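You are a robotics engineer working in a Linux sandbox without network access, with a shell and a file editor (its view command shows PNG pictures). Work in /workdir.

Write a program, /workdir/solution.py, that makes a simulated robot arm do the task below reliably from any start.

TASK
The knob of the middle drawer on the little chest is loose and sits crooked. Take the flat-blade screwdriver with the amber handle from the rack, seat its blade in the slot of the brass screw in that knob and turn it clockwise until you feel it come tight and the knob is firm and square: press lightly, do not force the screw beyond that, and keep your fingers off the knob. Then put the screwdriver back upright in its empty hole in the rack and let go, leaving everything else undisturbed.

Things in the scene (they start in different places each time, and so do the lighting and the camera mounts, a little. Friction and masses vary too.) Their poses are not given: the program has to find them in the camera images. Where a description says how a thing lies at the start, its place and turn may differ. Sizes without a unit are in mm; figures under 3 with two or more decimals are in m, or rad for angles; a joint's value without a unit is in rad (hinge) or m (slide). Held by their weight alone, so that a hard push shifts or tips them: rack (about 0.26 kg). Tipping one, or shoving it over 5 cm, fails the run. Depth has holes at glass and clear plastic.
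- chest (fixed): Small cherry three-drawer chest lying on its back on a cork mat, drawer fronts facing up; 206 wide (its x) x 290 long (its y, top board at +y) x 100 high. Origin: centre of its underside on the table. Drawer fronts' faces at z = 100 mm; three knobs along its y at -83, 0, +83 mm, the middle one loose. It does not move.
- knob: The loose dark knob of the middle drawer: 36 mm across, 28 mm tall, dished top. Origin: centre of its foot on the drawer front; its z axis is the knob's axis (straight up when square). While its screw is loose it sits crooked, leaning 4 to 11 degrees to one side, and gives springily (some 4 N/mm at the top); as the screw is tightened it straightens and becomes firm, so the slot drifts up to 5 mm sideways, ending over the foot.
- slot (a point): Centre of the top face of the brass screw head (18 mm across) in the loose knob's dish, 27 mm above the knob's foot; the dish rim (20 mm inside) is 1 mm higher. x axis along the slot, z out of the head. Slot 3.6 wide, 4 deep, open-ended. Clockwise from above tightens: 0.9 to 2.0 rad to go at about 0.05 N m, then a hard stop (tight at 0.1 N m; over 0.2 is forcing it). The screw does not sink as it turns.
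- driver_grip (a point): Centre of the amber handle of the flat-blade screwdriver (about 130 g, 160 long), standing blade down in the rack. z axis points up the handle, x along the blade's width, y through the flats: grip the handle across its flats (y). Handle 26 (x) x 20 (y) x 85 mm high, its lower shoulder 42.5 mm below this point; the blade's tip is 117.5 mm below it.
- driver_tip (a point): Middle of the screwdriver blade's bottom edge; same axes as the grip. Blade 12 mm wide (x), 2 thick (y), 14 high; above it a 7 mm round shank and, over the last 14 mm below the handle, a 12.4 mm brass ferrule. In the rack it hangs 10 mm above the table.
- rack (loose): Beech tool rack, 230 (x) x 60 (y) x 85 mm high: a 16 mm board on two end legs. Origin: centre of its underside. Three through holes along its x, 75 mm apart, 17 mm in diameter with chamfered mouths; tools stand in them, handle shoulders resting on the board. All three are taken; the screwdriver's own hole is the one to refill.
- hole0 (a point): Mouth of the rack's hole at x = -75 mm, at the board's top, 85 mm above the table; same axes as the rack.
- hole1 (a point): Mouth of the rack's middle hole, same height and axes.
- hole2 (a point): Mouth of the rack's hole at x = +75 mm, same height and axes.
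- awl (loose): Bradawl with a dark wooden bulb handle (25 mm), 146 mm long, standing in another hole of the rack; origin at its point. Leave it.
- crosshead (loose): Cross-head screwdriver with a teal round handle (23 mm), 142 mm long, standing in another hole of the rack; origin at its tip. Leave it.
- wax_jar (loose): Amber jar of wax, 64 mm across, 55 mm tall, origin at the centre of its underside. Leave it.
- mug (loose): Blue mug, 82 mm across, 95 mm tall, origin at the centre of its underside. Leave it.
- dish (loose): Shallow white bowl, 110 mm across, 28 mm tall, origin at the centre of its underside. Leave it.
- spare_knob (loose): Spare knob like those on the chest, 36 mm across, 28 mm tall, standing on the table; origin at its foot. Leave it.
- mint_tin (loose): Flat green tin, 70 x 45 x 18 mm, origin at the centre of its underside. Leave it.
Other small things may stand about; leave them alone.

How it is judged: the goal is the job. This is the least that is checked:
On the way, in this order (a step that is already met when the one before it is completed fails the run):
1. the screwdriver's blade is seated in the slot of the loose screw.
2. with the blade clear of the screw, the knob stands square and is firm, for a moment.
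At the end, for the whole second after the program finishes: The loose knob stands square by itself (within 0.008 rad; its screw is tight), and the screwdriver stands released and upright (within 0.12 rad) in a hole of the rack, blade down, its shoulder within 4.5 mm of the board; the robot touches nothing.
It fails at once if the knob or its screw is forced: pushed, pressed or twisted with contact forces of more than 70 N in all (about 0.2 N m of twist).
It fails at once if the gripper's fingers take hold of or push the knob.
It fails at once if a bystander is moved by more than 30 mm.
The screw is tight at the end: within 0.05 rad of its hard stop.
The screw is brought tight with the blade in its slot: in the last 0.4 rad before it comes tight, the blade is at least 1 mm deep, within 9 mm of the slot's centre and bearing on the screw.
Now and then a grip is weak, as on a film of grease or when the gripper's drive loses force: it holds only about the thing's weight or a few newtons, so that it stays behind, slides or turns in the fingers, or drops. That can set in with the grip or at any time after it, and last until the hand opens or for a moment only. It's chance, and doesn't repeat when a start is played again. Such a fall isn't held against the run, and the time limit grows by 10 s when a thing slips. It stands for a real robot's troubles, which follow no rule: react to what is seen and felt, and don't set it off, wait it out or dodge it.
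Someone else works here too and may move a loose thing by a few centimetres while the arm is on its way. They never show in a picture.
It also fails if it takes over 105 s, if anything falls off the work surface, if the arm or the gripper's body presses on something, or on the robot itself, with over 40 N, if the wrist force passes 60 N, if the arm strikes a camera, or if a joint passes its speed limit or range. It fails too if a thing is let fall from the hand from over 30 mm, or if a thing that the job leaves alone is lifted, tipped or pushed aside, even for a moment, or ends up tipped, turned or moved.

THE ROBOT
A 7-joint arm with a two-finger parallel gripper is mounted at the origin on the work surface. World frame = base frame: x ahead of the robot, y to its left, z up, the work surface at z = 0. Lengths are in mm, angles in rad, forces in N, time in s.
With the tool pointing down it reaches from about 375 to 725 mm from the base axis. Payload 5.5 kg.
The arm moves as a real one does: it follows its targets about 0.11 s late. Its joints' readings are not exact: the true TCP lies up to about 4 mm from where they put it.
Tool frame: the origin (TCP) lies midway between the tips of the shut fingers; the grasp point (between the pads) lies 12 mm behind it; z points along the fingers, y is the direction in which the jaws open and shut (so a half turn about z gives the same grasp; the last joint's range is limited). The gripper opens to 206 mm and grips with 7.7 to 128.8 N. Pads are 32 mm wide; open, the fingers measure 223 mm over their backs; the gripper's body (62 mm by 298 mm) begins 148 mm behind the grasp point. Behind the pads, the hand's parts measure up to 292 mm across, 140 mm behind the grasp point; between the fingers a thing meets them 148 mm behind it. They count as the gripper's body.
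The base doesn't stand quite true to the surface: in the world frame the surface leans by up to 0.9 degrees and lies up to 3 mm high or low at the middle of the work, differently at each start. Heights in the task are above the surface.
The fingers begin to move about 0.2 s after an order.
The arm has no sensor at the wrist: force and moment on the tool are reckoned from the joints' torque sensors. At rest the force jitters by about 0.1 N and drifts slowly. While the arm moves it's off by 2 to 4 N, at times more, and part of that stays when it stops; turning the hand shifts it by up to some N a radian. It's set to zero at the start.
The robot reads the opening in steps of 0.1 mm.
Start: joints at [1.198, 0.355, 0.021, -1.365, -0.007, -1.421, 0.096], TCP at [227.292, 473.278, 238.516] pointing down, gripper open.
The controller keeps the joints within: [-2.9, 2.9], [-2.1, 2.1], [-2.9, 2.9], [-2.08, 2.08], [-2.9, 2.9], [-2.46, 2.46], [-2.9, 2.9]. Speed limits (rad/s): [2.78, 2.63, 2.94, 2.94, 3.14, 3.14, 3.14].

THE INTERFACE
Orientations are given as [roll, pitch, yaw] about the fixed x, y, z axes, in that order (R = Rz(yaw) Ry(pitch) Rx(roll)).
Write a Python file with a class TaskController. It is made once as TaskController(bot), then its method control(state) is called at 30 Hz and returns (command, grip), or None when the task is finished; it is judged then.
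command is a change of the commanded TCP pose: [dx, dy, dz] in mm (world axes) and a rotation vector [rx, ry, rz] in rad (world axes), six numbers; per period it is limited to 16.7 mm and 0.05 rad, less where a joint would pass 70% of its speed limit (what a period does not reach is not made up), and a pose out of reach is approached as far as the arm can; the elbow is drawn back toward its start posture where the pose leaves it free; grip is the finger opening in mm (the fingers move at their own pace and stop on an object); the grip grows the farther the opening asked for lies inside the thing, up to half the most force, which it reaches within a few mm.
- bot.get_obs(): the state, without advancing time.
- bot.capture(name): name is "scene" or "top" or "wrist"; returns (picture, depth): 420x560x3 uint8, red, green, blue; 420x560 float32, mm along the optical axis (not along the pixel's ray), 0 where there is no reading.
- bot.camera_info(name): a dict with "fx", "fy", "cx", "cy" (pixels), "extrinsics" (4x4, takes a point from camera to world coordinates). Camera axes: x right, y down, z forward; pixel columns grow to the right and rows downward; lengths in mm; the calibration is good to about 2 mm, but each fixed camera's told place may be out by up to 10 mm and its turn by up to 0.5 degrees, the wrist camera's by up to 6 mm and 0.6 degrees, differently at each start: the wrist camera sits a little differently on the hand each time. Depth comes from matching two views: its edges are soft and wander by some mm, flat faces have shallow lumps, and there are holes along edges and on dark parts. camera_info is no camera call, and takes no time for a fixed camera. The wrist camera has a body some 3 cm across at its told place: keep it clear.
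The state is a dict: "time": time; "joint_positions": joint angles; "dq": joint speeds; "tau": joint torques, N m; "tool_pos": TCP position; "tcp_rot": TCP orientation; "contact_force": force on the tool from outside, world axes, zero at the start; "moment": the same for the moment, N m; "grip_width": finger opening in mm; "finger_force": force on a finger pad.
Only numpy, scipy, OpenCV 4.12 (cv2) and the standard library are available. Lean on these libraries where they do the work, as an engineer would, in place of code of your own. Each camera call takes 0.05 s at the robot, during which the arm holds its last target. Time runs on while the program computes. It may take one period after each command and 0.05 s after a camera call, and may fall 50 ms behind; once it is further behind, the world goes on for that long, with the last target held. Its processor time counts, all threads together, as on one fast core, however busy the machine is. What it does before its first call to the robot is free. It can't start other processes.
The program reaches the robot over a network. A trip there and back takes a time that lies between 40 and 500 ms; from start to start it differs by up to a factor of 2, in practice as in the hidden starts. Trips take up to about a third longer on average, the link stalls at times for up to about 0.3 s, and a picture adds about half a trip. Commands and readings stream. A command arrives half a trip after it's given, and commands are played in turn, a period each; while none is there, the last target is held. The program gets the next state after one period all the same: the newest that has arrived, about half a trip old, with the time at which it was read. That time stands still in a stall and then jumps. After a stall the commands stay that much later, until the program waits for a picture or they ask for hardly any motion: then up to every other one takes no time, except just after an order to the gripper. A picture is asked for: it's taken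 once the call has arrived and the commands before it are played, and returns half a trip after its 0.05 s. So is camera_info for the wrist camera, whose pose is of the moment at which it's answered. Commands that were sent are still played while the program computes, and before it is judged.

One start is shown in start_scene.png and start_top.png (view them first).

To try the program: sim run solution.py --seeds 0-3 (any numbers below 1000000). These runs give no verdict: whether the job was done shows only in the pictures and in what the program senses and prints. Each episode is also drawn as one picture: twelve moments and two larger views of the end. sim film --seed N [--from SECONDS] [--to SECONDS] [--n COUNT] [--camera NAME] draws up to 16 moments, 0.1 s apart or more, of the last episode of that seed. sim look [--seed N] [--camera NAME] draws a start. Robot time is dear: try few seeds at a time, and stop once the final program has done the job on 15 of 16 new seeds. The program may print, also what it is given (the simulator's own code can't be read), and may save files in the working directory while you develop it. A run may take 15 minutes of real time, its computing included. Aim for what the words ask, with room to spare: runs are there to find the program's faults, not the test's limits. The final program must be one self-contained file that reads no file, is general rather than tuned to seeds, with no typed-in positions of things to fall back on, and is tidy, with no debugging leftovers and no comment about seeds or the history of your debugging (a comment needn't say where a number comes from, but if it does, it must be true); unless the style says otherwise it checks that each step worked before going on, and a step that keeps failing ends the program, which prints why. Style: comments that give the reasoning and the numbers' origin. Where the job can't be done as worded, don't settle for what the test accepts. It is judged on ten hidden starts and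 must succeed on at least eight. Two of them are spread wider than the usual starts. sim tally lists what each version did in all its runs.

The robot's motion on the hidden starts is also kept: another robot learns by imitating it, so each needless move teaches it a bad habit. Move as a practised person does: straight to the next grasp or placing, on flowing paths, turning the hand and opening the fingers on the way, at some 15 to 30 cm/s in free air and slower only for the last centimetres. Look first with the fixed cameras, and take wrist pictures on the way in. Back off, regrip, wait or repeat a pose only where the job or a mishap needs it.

View /workdir/start_scene.png

View /workdir/start_top.png

```bash
cd /workdir; ls -la; sim --help; sim run --help; sim look --help; sim film --help; nproc; python3 -c "import scipy, cv2, numpy; print(scipy.__version__, numpy.__version__)"; python3 -c "import matplotlib"
```

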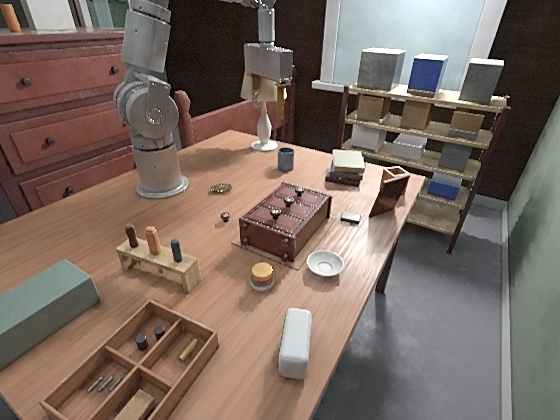

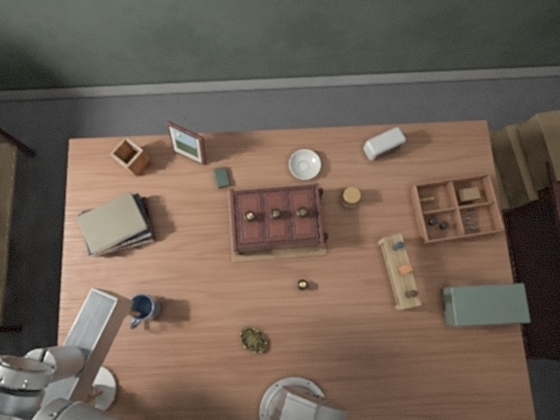

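```text
total 684
drwxr-xr-x  3 agent agent   4096 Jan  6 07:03 .
drwxr-xr-x 23 root  root    4096 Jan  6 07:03 ..
drwxr-xr-x  2 agent agent   4096 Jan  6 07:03 pics
-rw-r--r--  1 agent agent 372500 Jan  1  1970 start_scene.png
-rw-r--r--  1 agent agent 313880 Jan  1  1970 start_top.png
usage: sim [-h] {run,look,film,tally} ...

positional arguments:
  {run,look,film,tally}

options:
  -h, --help            show this help message and exit
usage: sim run [-h] [--seeds SEEDS] [--film] program

positional arguments:
  program

options:
  -h, --help     show this help message and exit
  --seeds SEEDS
  --film
usage: sim look [-h] [--seed SEED] [--camera CAMERA]

options:
  -h, --help       show this help message and exit
  --seed SEED
  --camera CAMERA
usage: sim film [-h] [--seed SEED] [--from START] [--to STOP] [--n N]
                [--camera CAMERA]

options:
  -h, --help       show this help message and exit
  --seed SEED
  --from START
  --to STOP
  --n N
  --camera CAMERA
4
1.16.1 2.3.5
Traceback (most recent call last):
  File "<string>", line 1, in <module>
    import matplotlib
ModuleNotFoundError: No module named 'matplotlib'
```

```bash
cd /workdir; for s in 1 2 3; do sim look --seed $s --camera top; done; sim look --seed 1 --camera wrist; sim look --seed 1; ls pics; sim tally
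```

```bash
cd /workdir; mkdir -p data; cat > probe0.py <<'E'
import numpy as np, pickle, time, os
class TaskController:
    def __init__(s, bot):
        s.bot=bot
    def control(s, st):
        b=s.bot; out={'st':st}
        for n in ('top','scene','wrist'):
            t0=b.get_obs()['time']
            out[n]=b.capture(n)+(b.camera_info(n),)
            print(n,t0,b.get_obs()['time'],out[n][2])
        print(st)
        k=len([f for f in os.listdir('data') if f.startswith('start')])
        pickle.dump(out,open('data/start%d_%d.pkl'%(k,int(abs(out['top'][2]['extrinsics'][0][3]*100))),'wb'))
        return None
E
sim run probe0.py --seeds 0-3; ls data
```

```text
picture: /workdir/pics/look_1.png
picture: /workdir/pics/look_2.png
picture: /workdir/pics/look_3.png
picture: /workdir/pics/look_4.png
picture: /workdir/pics/look_5.png
look_1.png
look_2.png
look_3.png
look_4.png
look_5.png
no runs yet
```

```text
seed 0: ran (2.28 s)
  peaks (forces smoothed over 0.04 s; joint_speed as a share of its limit): {'wrist_N': 0.08, 'joint_speed': 0.0}
  printed:
    top 0.0 0.2 {'fx': 445.1014609287298, 'fy': 445.1014609287298, 'cx': 276.92151210890813, 'cy': 216.02598869756713, 'extrinsics': array([[-2.48007827e-02, -9.77885544e-01,  2.07665076e-01,
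             3.14242808e+02],
           [-9.99633669e-01,  2.65102966e-02,  5.45271481e-03,
             1.39059962e+01],
           [-1.08373937e-02, -2.07453770e-01, -9.78184790e-01,
             1.48529854e+03],
           [ 0.00000000e+00,  0.00000000e+00,  0.00000000e+00,
             1.00000000e+00]])}
    scene 0.2 0.4833 {'fx': 308.0720520788323, 'fy': 308.0720520788323, 'cx': 282.38352521222345, 'cy': 203.98012427082298, 'extrinsics': array([[ 8.77493287e-01,  2.56781390e-01, -4.05054132e-01,
             1.02509207e+03],
           [ 4.79572152e-01, -4.62748424e-01,  7.45569880e-01,
            -7.56139282e+02],
           [ 4.01030845e-03, -8.48485247e-01, -5.29203840e-01,
             6.64092928e+02],
           [ 0.00000000e+00,  0.00000000e+00,  0.00000000e+00,
             1.00000000e+00]])}
    wrist 0.4833 0.9083 {'fx': 400.6060571561153, 'fy': 400.6060571561153, 'cx': 278.77029351819266, 'cy': 199.8785684522149, 'extrinsics': array([[ 9.01232217e-01, -4.25014231e-01, -8.45186101e-02,
             2.51954503e+02],
           [-4.33336390e-01, -8.84038255e-01, -1.75202557e-01,
             5.42301232e+02],
           [-2.54104360e-04,  1.94523179e-01, -9.80897889e-01,
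             4.95342114e+02],
           [ 0.00000000e+00,  0.00000000e+00,  0.00000000e+00,
             1.00000000e+00]])}
    {'time': 0.0, 'joint_positions': array([ 1.19749541,  0.35517486,  0.0212719 , -1.36592255, -0.007331  ,
           -1.4215141 ,  0.09551079]), 'dq': array([-0.00078483, -0.00032461, -0.0005169 , -0.00038792,  0.0002133 ,
            0.00146807,  0.00018563]), 'tau': array([-1.15399543e-01, -7.42498467e+01, -3.80329314e+00,  3.78205650e+01,
           -2.19399660e+00, -1.67024782e-02,  2.12055935e-02]), 'tool_pos': array([227.08762959, 472.92543264, 238.10313346]), 'tcp_rot': array([-3.14153460e+00,  9.50824020e-04,  1.12302648e+00]), 'contact_force': array([0., 0., 0.]), 'moment': array([-0.0016267 , -0.00105221, -0.00244682]), 'finger_force': 0.0, 'grip_width': 205.547}
seed 1: ran (2.35 s)
  peaks (forces smoothed over 0.04 s; joint_speed as a share of its limit): {'wrist_N': 0.1, 'joint_speed': 0.0}
  printed:
    top 0.0 0.2167 {'fx': 445.1014609287298, 'fy': 445.1014609287298, 'cx': 276.92151210890813, 'cy': 216.02598869756713, 'extrinsics': array([[-3.62658203e-02, -9.78661745e-01,  2.02252264e-01,
             3.10070526e+02],
           [-9.99282968e-01,  3.77163076e-02,  3.32105496e-03,
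             3.96244418e+01],
           [-1.08783980e-02, -2.01986802e-01, -9.79327827e-01,
             1.50412422e+03],
           [ 0.00000000e+00,  0.00000000e+00,  0.00000000e+00,
             1.00000000e+00]])}
    scene 0.2167 0.5167 {'fx': 308.0720520788323, 'fy': 308.0720520788323, 'cx': 282.38352521222345, 'cy': 203.98012427082298, 'extrinsics': array([[ 8.80155585e-01,  2.34495553e-01, -4.12720223e-01,
             1.03717368e+03],
           [ 4.74679301e-01, -4.39169291e-01,  7.62764639e-01,
            -7.70301496e+02],
           [-2.38913167e-03, -8.67261304e-01, -4.97847489e-01,
             6.21030306e+02],
           [ 0.00000000e+00,  0.00000000e+00,  0.00000000e+00,
             1.00000000e+00]])}
    wrist 0.5167 0.9667 {'fx': 400.6060571561153, 'fy': 400.6060571561153, 'cx': 278.77029351819266, 'cy': 199.8785684522149, 'extrinsics': array([[ 9.01236185e-01, -4.25006775e-01, -8.45137876e-02,
             2.51950078e+02],
           [-4.33328135e-01, -8.84045278e-01, -1.75187539e-01,
             5.42305694e+02],
           [-2.58123886e-04,  1.94507551e-01, -9.80900987e-01,
             4.95357824e+02],
           [ 0.00000000e+00,  0.00000000e+00,  0.00000000e+00,
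             1.00000000e+00]])}
    {'time': 0.0, 'joint_positions': array([ 1.19751015,  0.35517653,  0.02126445, -1.3659329 , -0.00732716,
           -1.42149901,  0.09549688]), 'dq': array([-5.70894917e-04, -1.83142069e-05,  7.71702967e-04,  8.40899295e-04,
            1.25833820e-04,  7.73973999e-04,  3.14063016e-04]), 'tau': array([-1.03275039e+00, -7.29835815e+01, -3.91664538e+00,  3.80365095e+01,
           -2.23486611e+00,  8.16429846e-02,  2.10124674e-02]), 'tool_pos': array([227.08273581, 472.92845979, 238.09863357]), 'tcp_rot': array([-3.14153305e+00,  9.47941231e-04,  1.12304764e+00]), 'contact_force': array([0., 0., 0.]), 'moment': array([ 0.00241454, -0.00552436,  0.00163444]), 'finger_force': 0.0, 'grip_width': 205.547}
seed 2: ran (2.23 s)
  peaks (forces smoothed over 0.04 s; joint_speed as a share of its limit): {'wrist_N': 0.09, 'joint_speed': 0.0}
  printed:
    top 0.0 0.1917 {'fx': 445.1014609287298, 'fy': 445.1014609287298, 'cx': 276.92151210890813, 'cy': 216.02598869756713, 'extrinsics': array([[-8.24662139e-02, -9.72953631e-01,  2.15778949e-01,
             3.02355865e+02],
           [-9.96551618e-01,  8.25001330e-02, -8.86571597e-03,
             3.77196343e+01],
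           [-9.17586147e-03, -2.15765983e-01, -9.76401989e-01,
             1.50907187e+03],
           [ 0.00000000e+00,  0.00000000e+00,  0.00000000e+00,
             1.00000000e+00]])}
    scene 0.1917 0.4667 {'fx': 308.0720520788323, 'fy': 308.0720520788323, 'cx': 282.38352521222345, 'cy': 203.98012427082298, 'extrinsics': array([[ 8.75113835e-01,  2.45707409e-01, -4.16897642e-01,
             1.04123051e+03],
           [ 4.83735243e-01, -4.67786679e-01,  7.39713348e-01,
            -7.47911513e+02],
           [-1.32661129e-02, -8.49001467e-01, -5.28223928e-01,
             6.42368437e+02],
           [ 0.00000000e+00,  0.00000000e+00,  0.00000000e+00,
             1.00000000e+00]])}
    wrist 0.4667 0.8667 {'fx': 400.6060571561153, 'fy': 400.6060571561153, 'cx': 278.77029351819266, 'cy': 199.8785684522149, 'extrinsics': array([[ 9.01230984e-01, -4.25018554e-01, -8.45100141e-02,
             2.51954024e+02],
           [-4.33338953e-01, -8.84041509e-01, -1.75179800e-01,
             5.42298889e+02],
           [-2.55695098e-04,  1.94498945e-01, -9.80902694e-01,
             4.95366804e+02],
           [ 0.00000000e+00,  0.00000000e+00,  0.00000000e+00,
             1.00000000e+00]])}
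    {'time': 0.0, 'joint_positions': array([ 1.19750956,  0.35518235,  0.02126611, -1.36592236, -0.00733699,
           -1.42148977,  0.09550154]), 'dq': array([ 0.00047155,  0.00030437,  0.00054055, -0.00079802,  0.00029755,
            0.000626  ,  0.00020148]), 'tau': array([ 6.18613389e-02, -7.45249175e+01, -3.79480153e+00,  3.77779037e+01,
           -2.17275006e+00, -3.23155756e-02, -3.66088107e-03]), 'tool_pos': array([227.0898249 , 472.93608103, 238.09993202]), 'tcp_rot': array([-3.14154071e+00,  9.33168939e-04,  1.12304534e+00]), 'contact_force': array([0., 0., 0.]), 'moment': array([ 0.00060809,  0.00317247, -0.00172784]), 'finger_force': 0.0, 'grip_width': 205.547}
seed 3: ran (2.01 s)
  peaks (forces smoothed over 0.04 s; joint_speed as a share of its limit): {'wrist_N': 0.12, 'joint_speed': 0.0}
  printed:
    top 0.0 0.15 {'fx': 445.1014609287298, 'fy': 445.1014609287298, 'cx': 276.92151210890813, 'cy': 216.02598869756713, 'extrinsics': array([[ 2.32207683e-02, -9.79247373e-01,  2.01333998e-01,
             2.96463837e+02],
           [-9.99717426e-01, -2.17202278e-02,  9.65922668e-03,
             3.03740267e+01],
           [-5.08575206e-03, -2.01501400e-01, -9.79475023e-01,
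             1.50369695e+03],
           [ 0.00000000e+00,  0.00000000e+00,  0.00000000e+00,
             1.00000000e+00]])}
    scene 0.15 0.3583 {'fx': 308.0720520788323, 'fy': 308.0720520788323, 'cx': 282.38352521222345, 'cy': 203.98012427082298, 'extrinsics': array([[ 8.72468474e-01,  2.71494138e-01, -4.06312311e-01,
             1.03376527e+03],
           [ 4.88558849e-01, -4.66847971e-01,  7.37131754e-01,
            -7.58537630e+02],
           [ 1.04408719e-02, -8.41631692e-01, -5.39951001e-01,
             6.52247141e+02],
           [ 0.00000000e+00,  0.00000000e+00,  0.00000000e+00,
             1.00000000e+00]])}
    wrist 0.3583 0.6583 {'fx': 400.6060571561153, 'fy': 400.6060571561153, 'cx': 278.77029351819266, 'cy': 199.8785684522149, 'extrinsics': array([[ 9.01224310e-01, -4.25033324e-01, -8.45069058e-02,
             2.51965561e+02],
           [-4.33352836e-01, -8.84035064e-01, -1.75177982e-01,
             5.42299979e+02],
           [-2.50587752e-04,  1.94495964e-01, -9.80903286e-01,
             4.95358625e+02],
           [ 0.00000000e+00,  0.00000000e+00,  0.00000000e+00,
             1.00000000e+00]])}
    {'time': 0.0, 'joint_positions': array([ 1.19749349,  0.35518062,  0.02125256, -1.36592371, -0.00732328,
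           -1.42149958,  0.09550401]), 'dq': array([ 6.03114737e-05,  4.73764534e-04, -7.50023483e-05, -4.67334590e-04,
           -4.19194959e-06, -2.01270064e-04,  1.03056514e-04]), 'tau': array([ 9.41682670e-01, -7.43917842e+01, -3.34619760e+00,  3.77760688e+01,
           -2.07947039e+00, -1.15933479e-02,  2.53472359e-02]), 'tool_pos': array([227.0955966 , 472.92544481, 238.10014132]), 'tcp_rot': array([-3.14153285e+00,  9.43499362e-04,  1.12301206e+00]), 'contact_force': array([0., 0., 0.]), 'moment': array([-0.00160698, -0.002234  , -0.00341617]), 'finger_force': 0.0, 'grip_width': 205.547}
4 run
start0_30235.pkl
start1_29646.pkl
start2_31007.pkl
start3_31424.pkl
```

```bash
cd /workdir; cat > util.py <<'E'
import numpy as np, cv2, pickle, glob
def cloud(d,ci):
    v,u=np.mgrid[:d.shape[0],:d.shape[1]]
    P=np.stack([(u-ci['cx'])/ci['fx']*d,(v-ci['cy'])/ci['fy']*d,d],-1)
    E=np.array(ci['extrinsics']); return P@E[:3,:3].T+E[:3,3]
def hmap(d,ci,lo=-10,hi=190):
    z=cloud(d,ci)[...,2]
    c=cv2.applyColorMap(np.clip((z-lo)/(hi-lo)*255,0,255).astype(np.uint8),cv2.COLORMAP_TURBO); c[d==0]=0; return c
E
python3 -c "
from util import *
fs=sorted(glob.glob('data/start*'))
for n in ('top','scene','wrist'):
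    rows=[]
    for f in fs:
        o=pickle.load(open(f,'rb')); im,d,ci=o[n]
        rows.append(np.vstack([im[...,::-1],hmap(d,ci)]))
    cv2.imwrite('v_%s.png'%n,np.hstack(rows[:4]) if n!='wrist' else cv2.resize(np.hstack(rows[:2]),None,fx=1.5,fy=1.5))
"
```

View /workdir/v_top.png

View /workdir/v_scene.png

View /workdir/v_wrist.png

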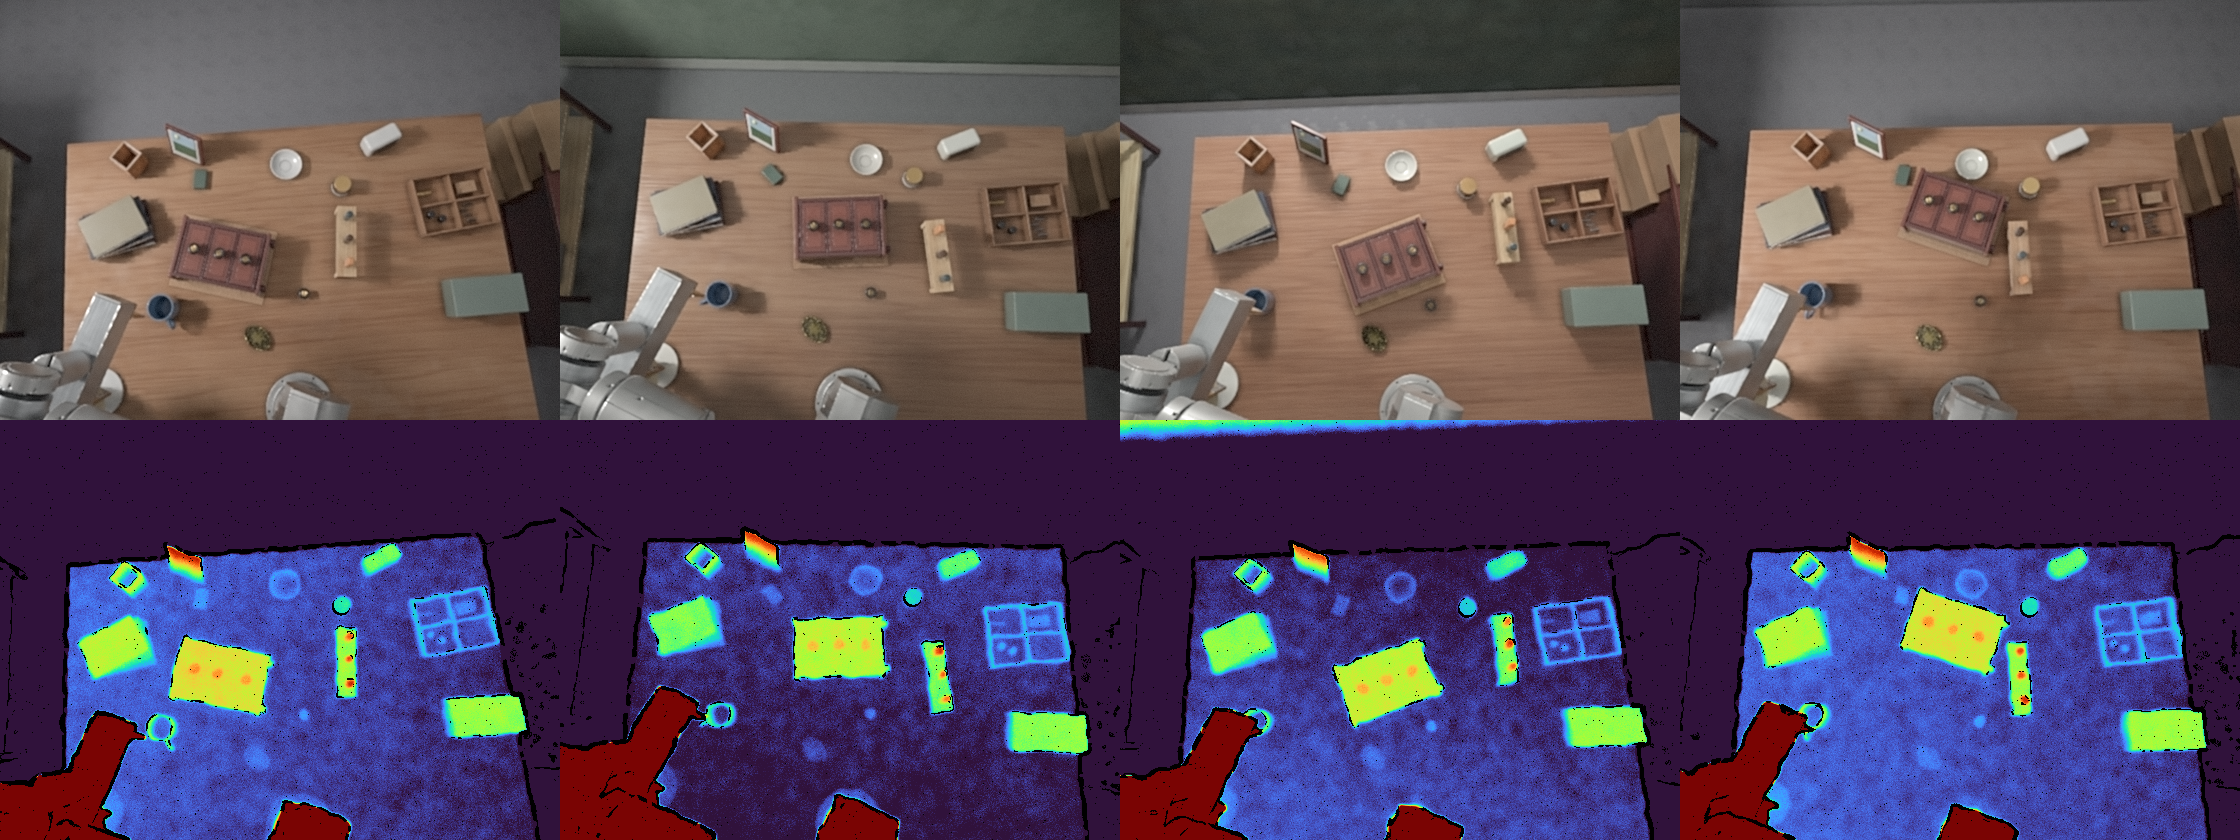

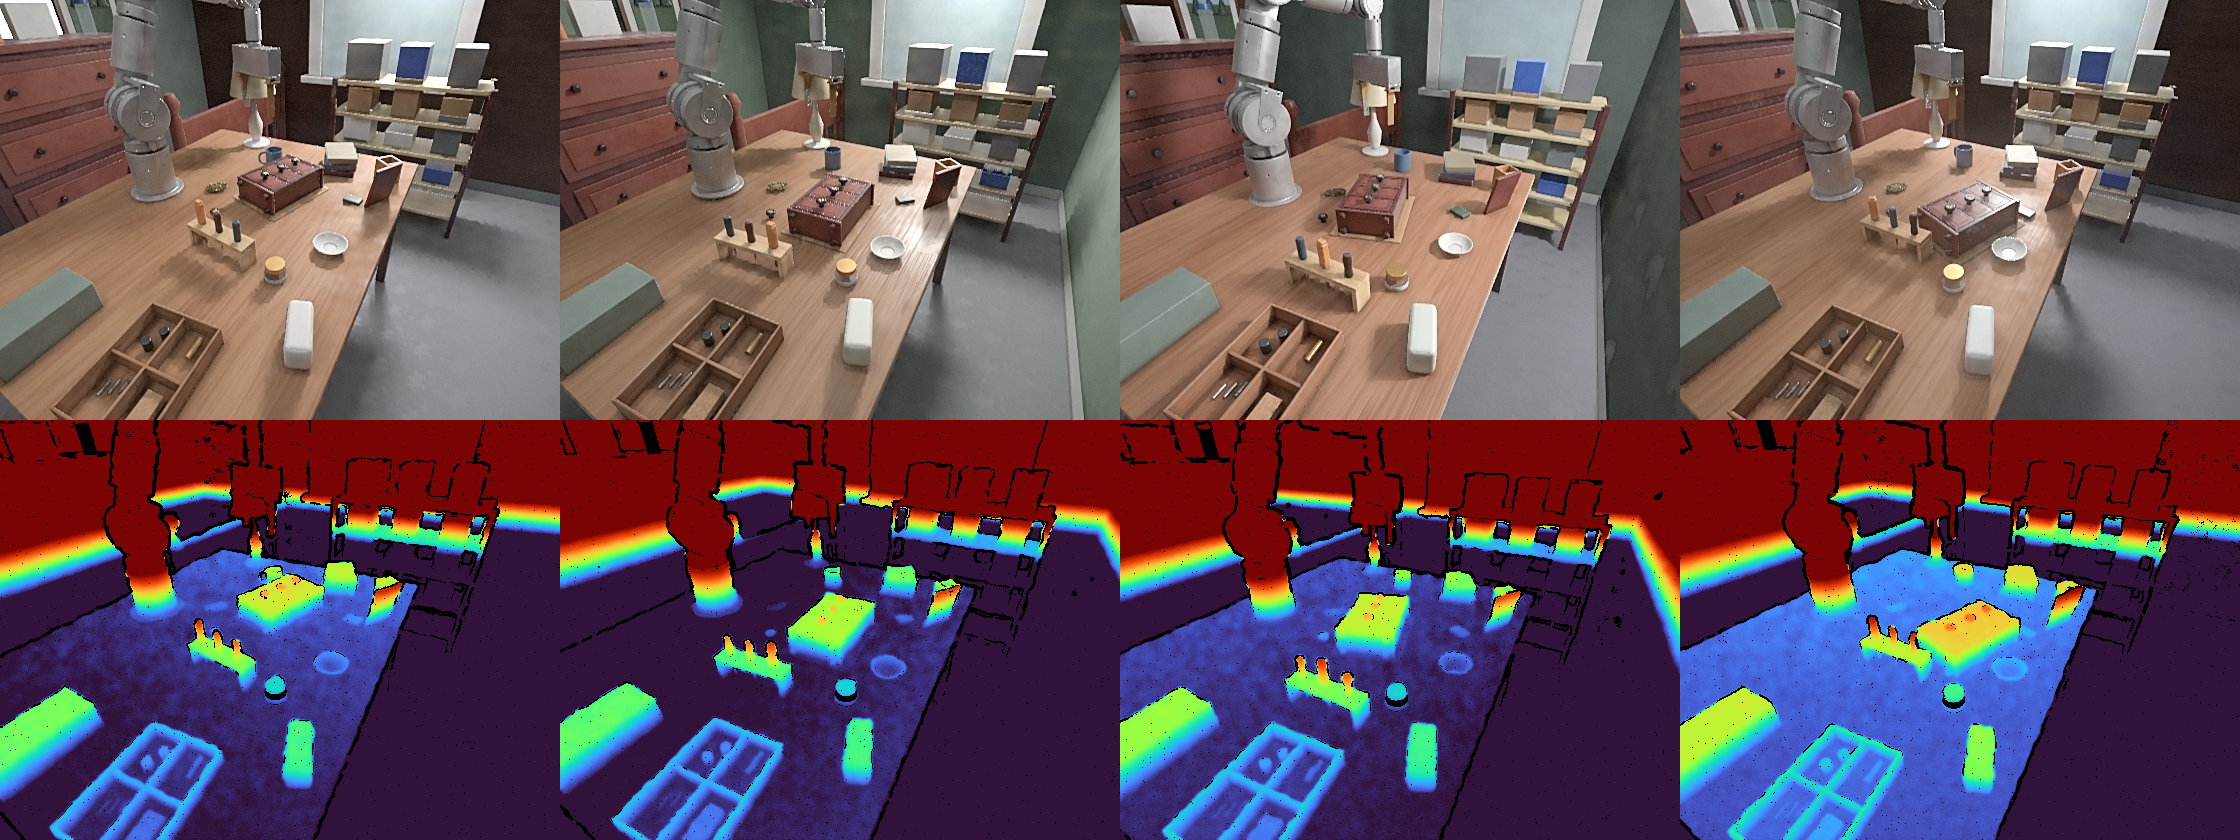

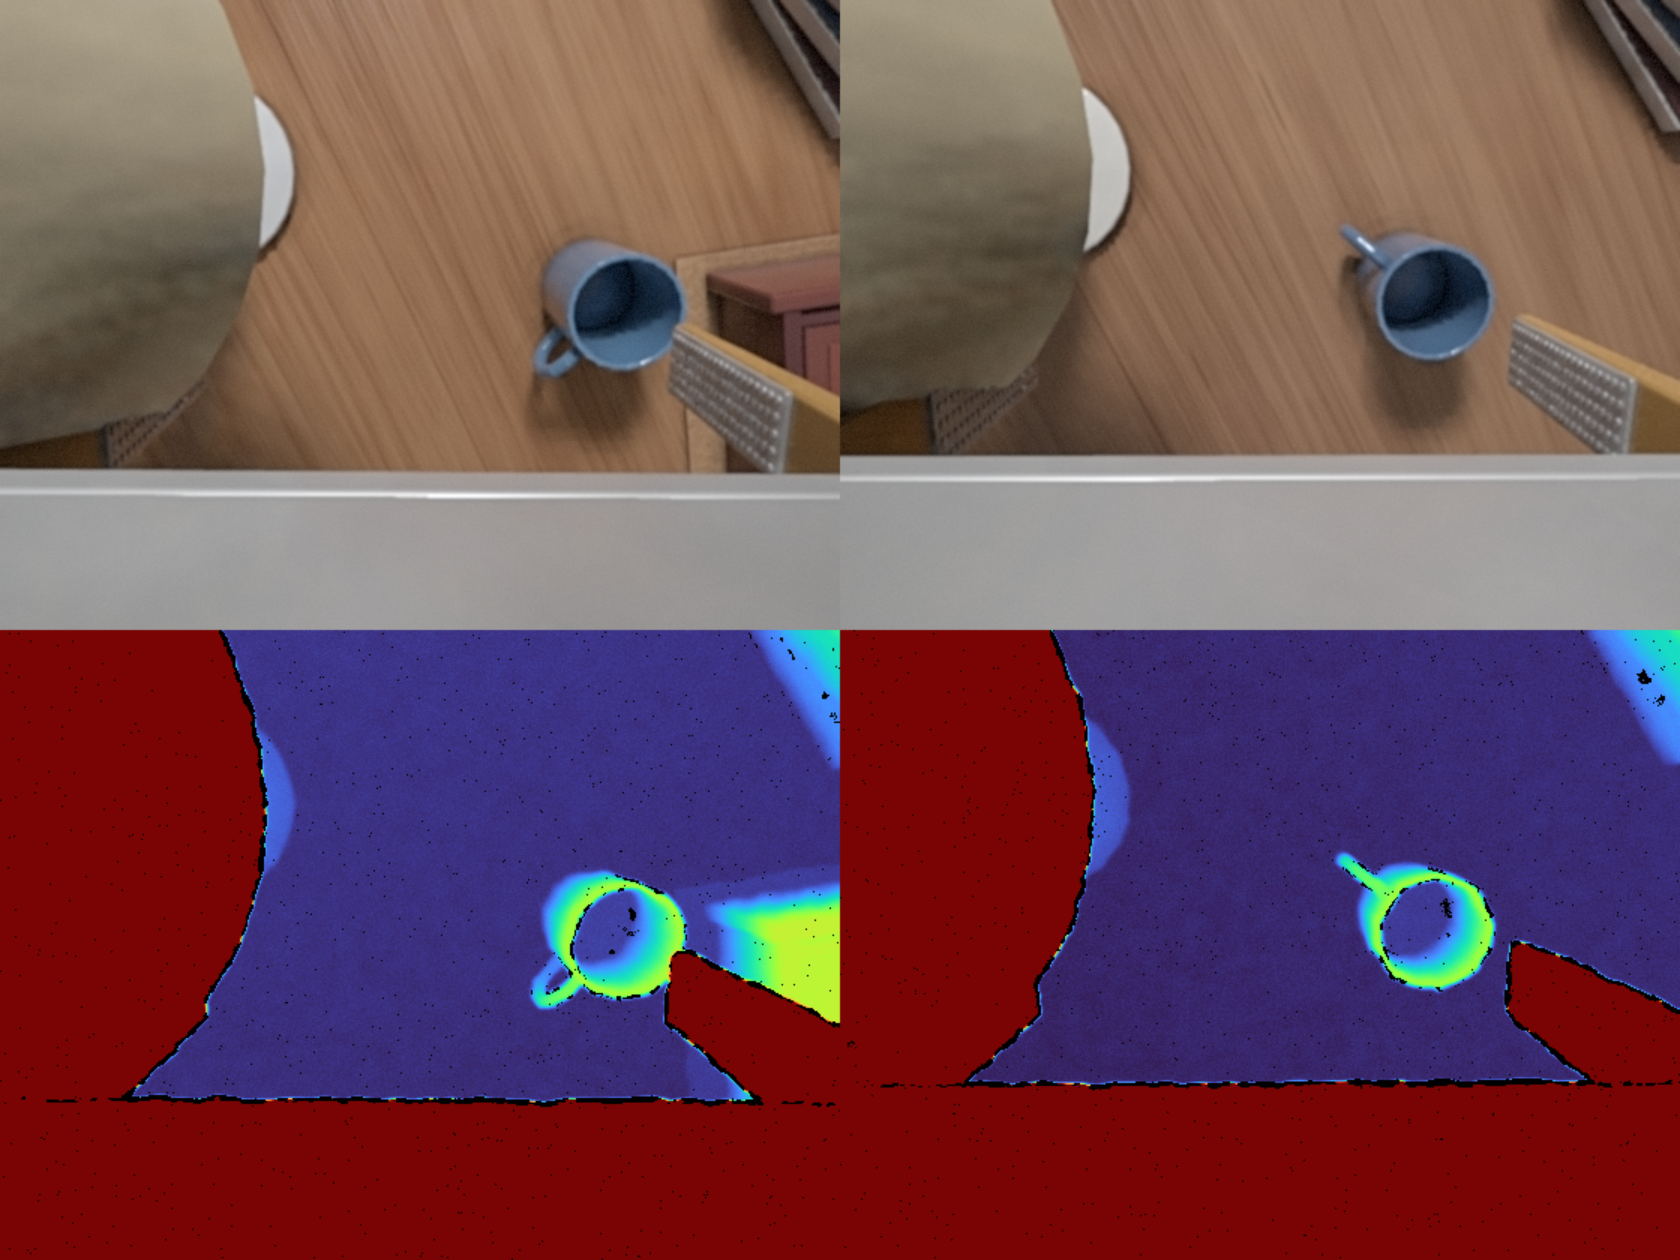

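```bash
cd /workdir; cat > t1.py <<'E'
from util import *
fs=sorted(glob.glob('data/start*'))
rows=[]
for f in fs:
    o=pickle.load(open(f,'rb')); im,d,ci=o['top']
    rows.append(np.hstack([cv2.resize(x[150:320,150:430],None,fx=3,fy=3,interpolation=cv2.INTER_CUBIC) for x in (im[...,::-1],hmap(d,ci))]))
    P=cloud(o['wrist'][1],o['wrist'][2]); m=(P[...,2]>150)&(o['wrist'][1]>0); m[:,170:]=0; m[270:]=0
    print(P[m].min(0),P[m].max(0))
cv2.imwrite('v.png',np.vstack(rows))
E
python3 t1.py
```

View /workdir/v.png

```text
[ 94.97896699 497.48485459 164.09609492] [217.31840556 636.4960965  382.9494658 ]
[ 69.09085701 488.37101965 152.49831959] [213.24215515 644.45980408 375.18452009]
[ 68.39006004 489.91217453 151.32268979] [215.44353498 668.18408537 380.68959782]
[ 90.62512329 493.41994377 151.52233854] [218.00992967 670.87719438 387.49719027]
```

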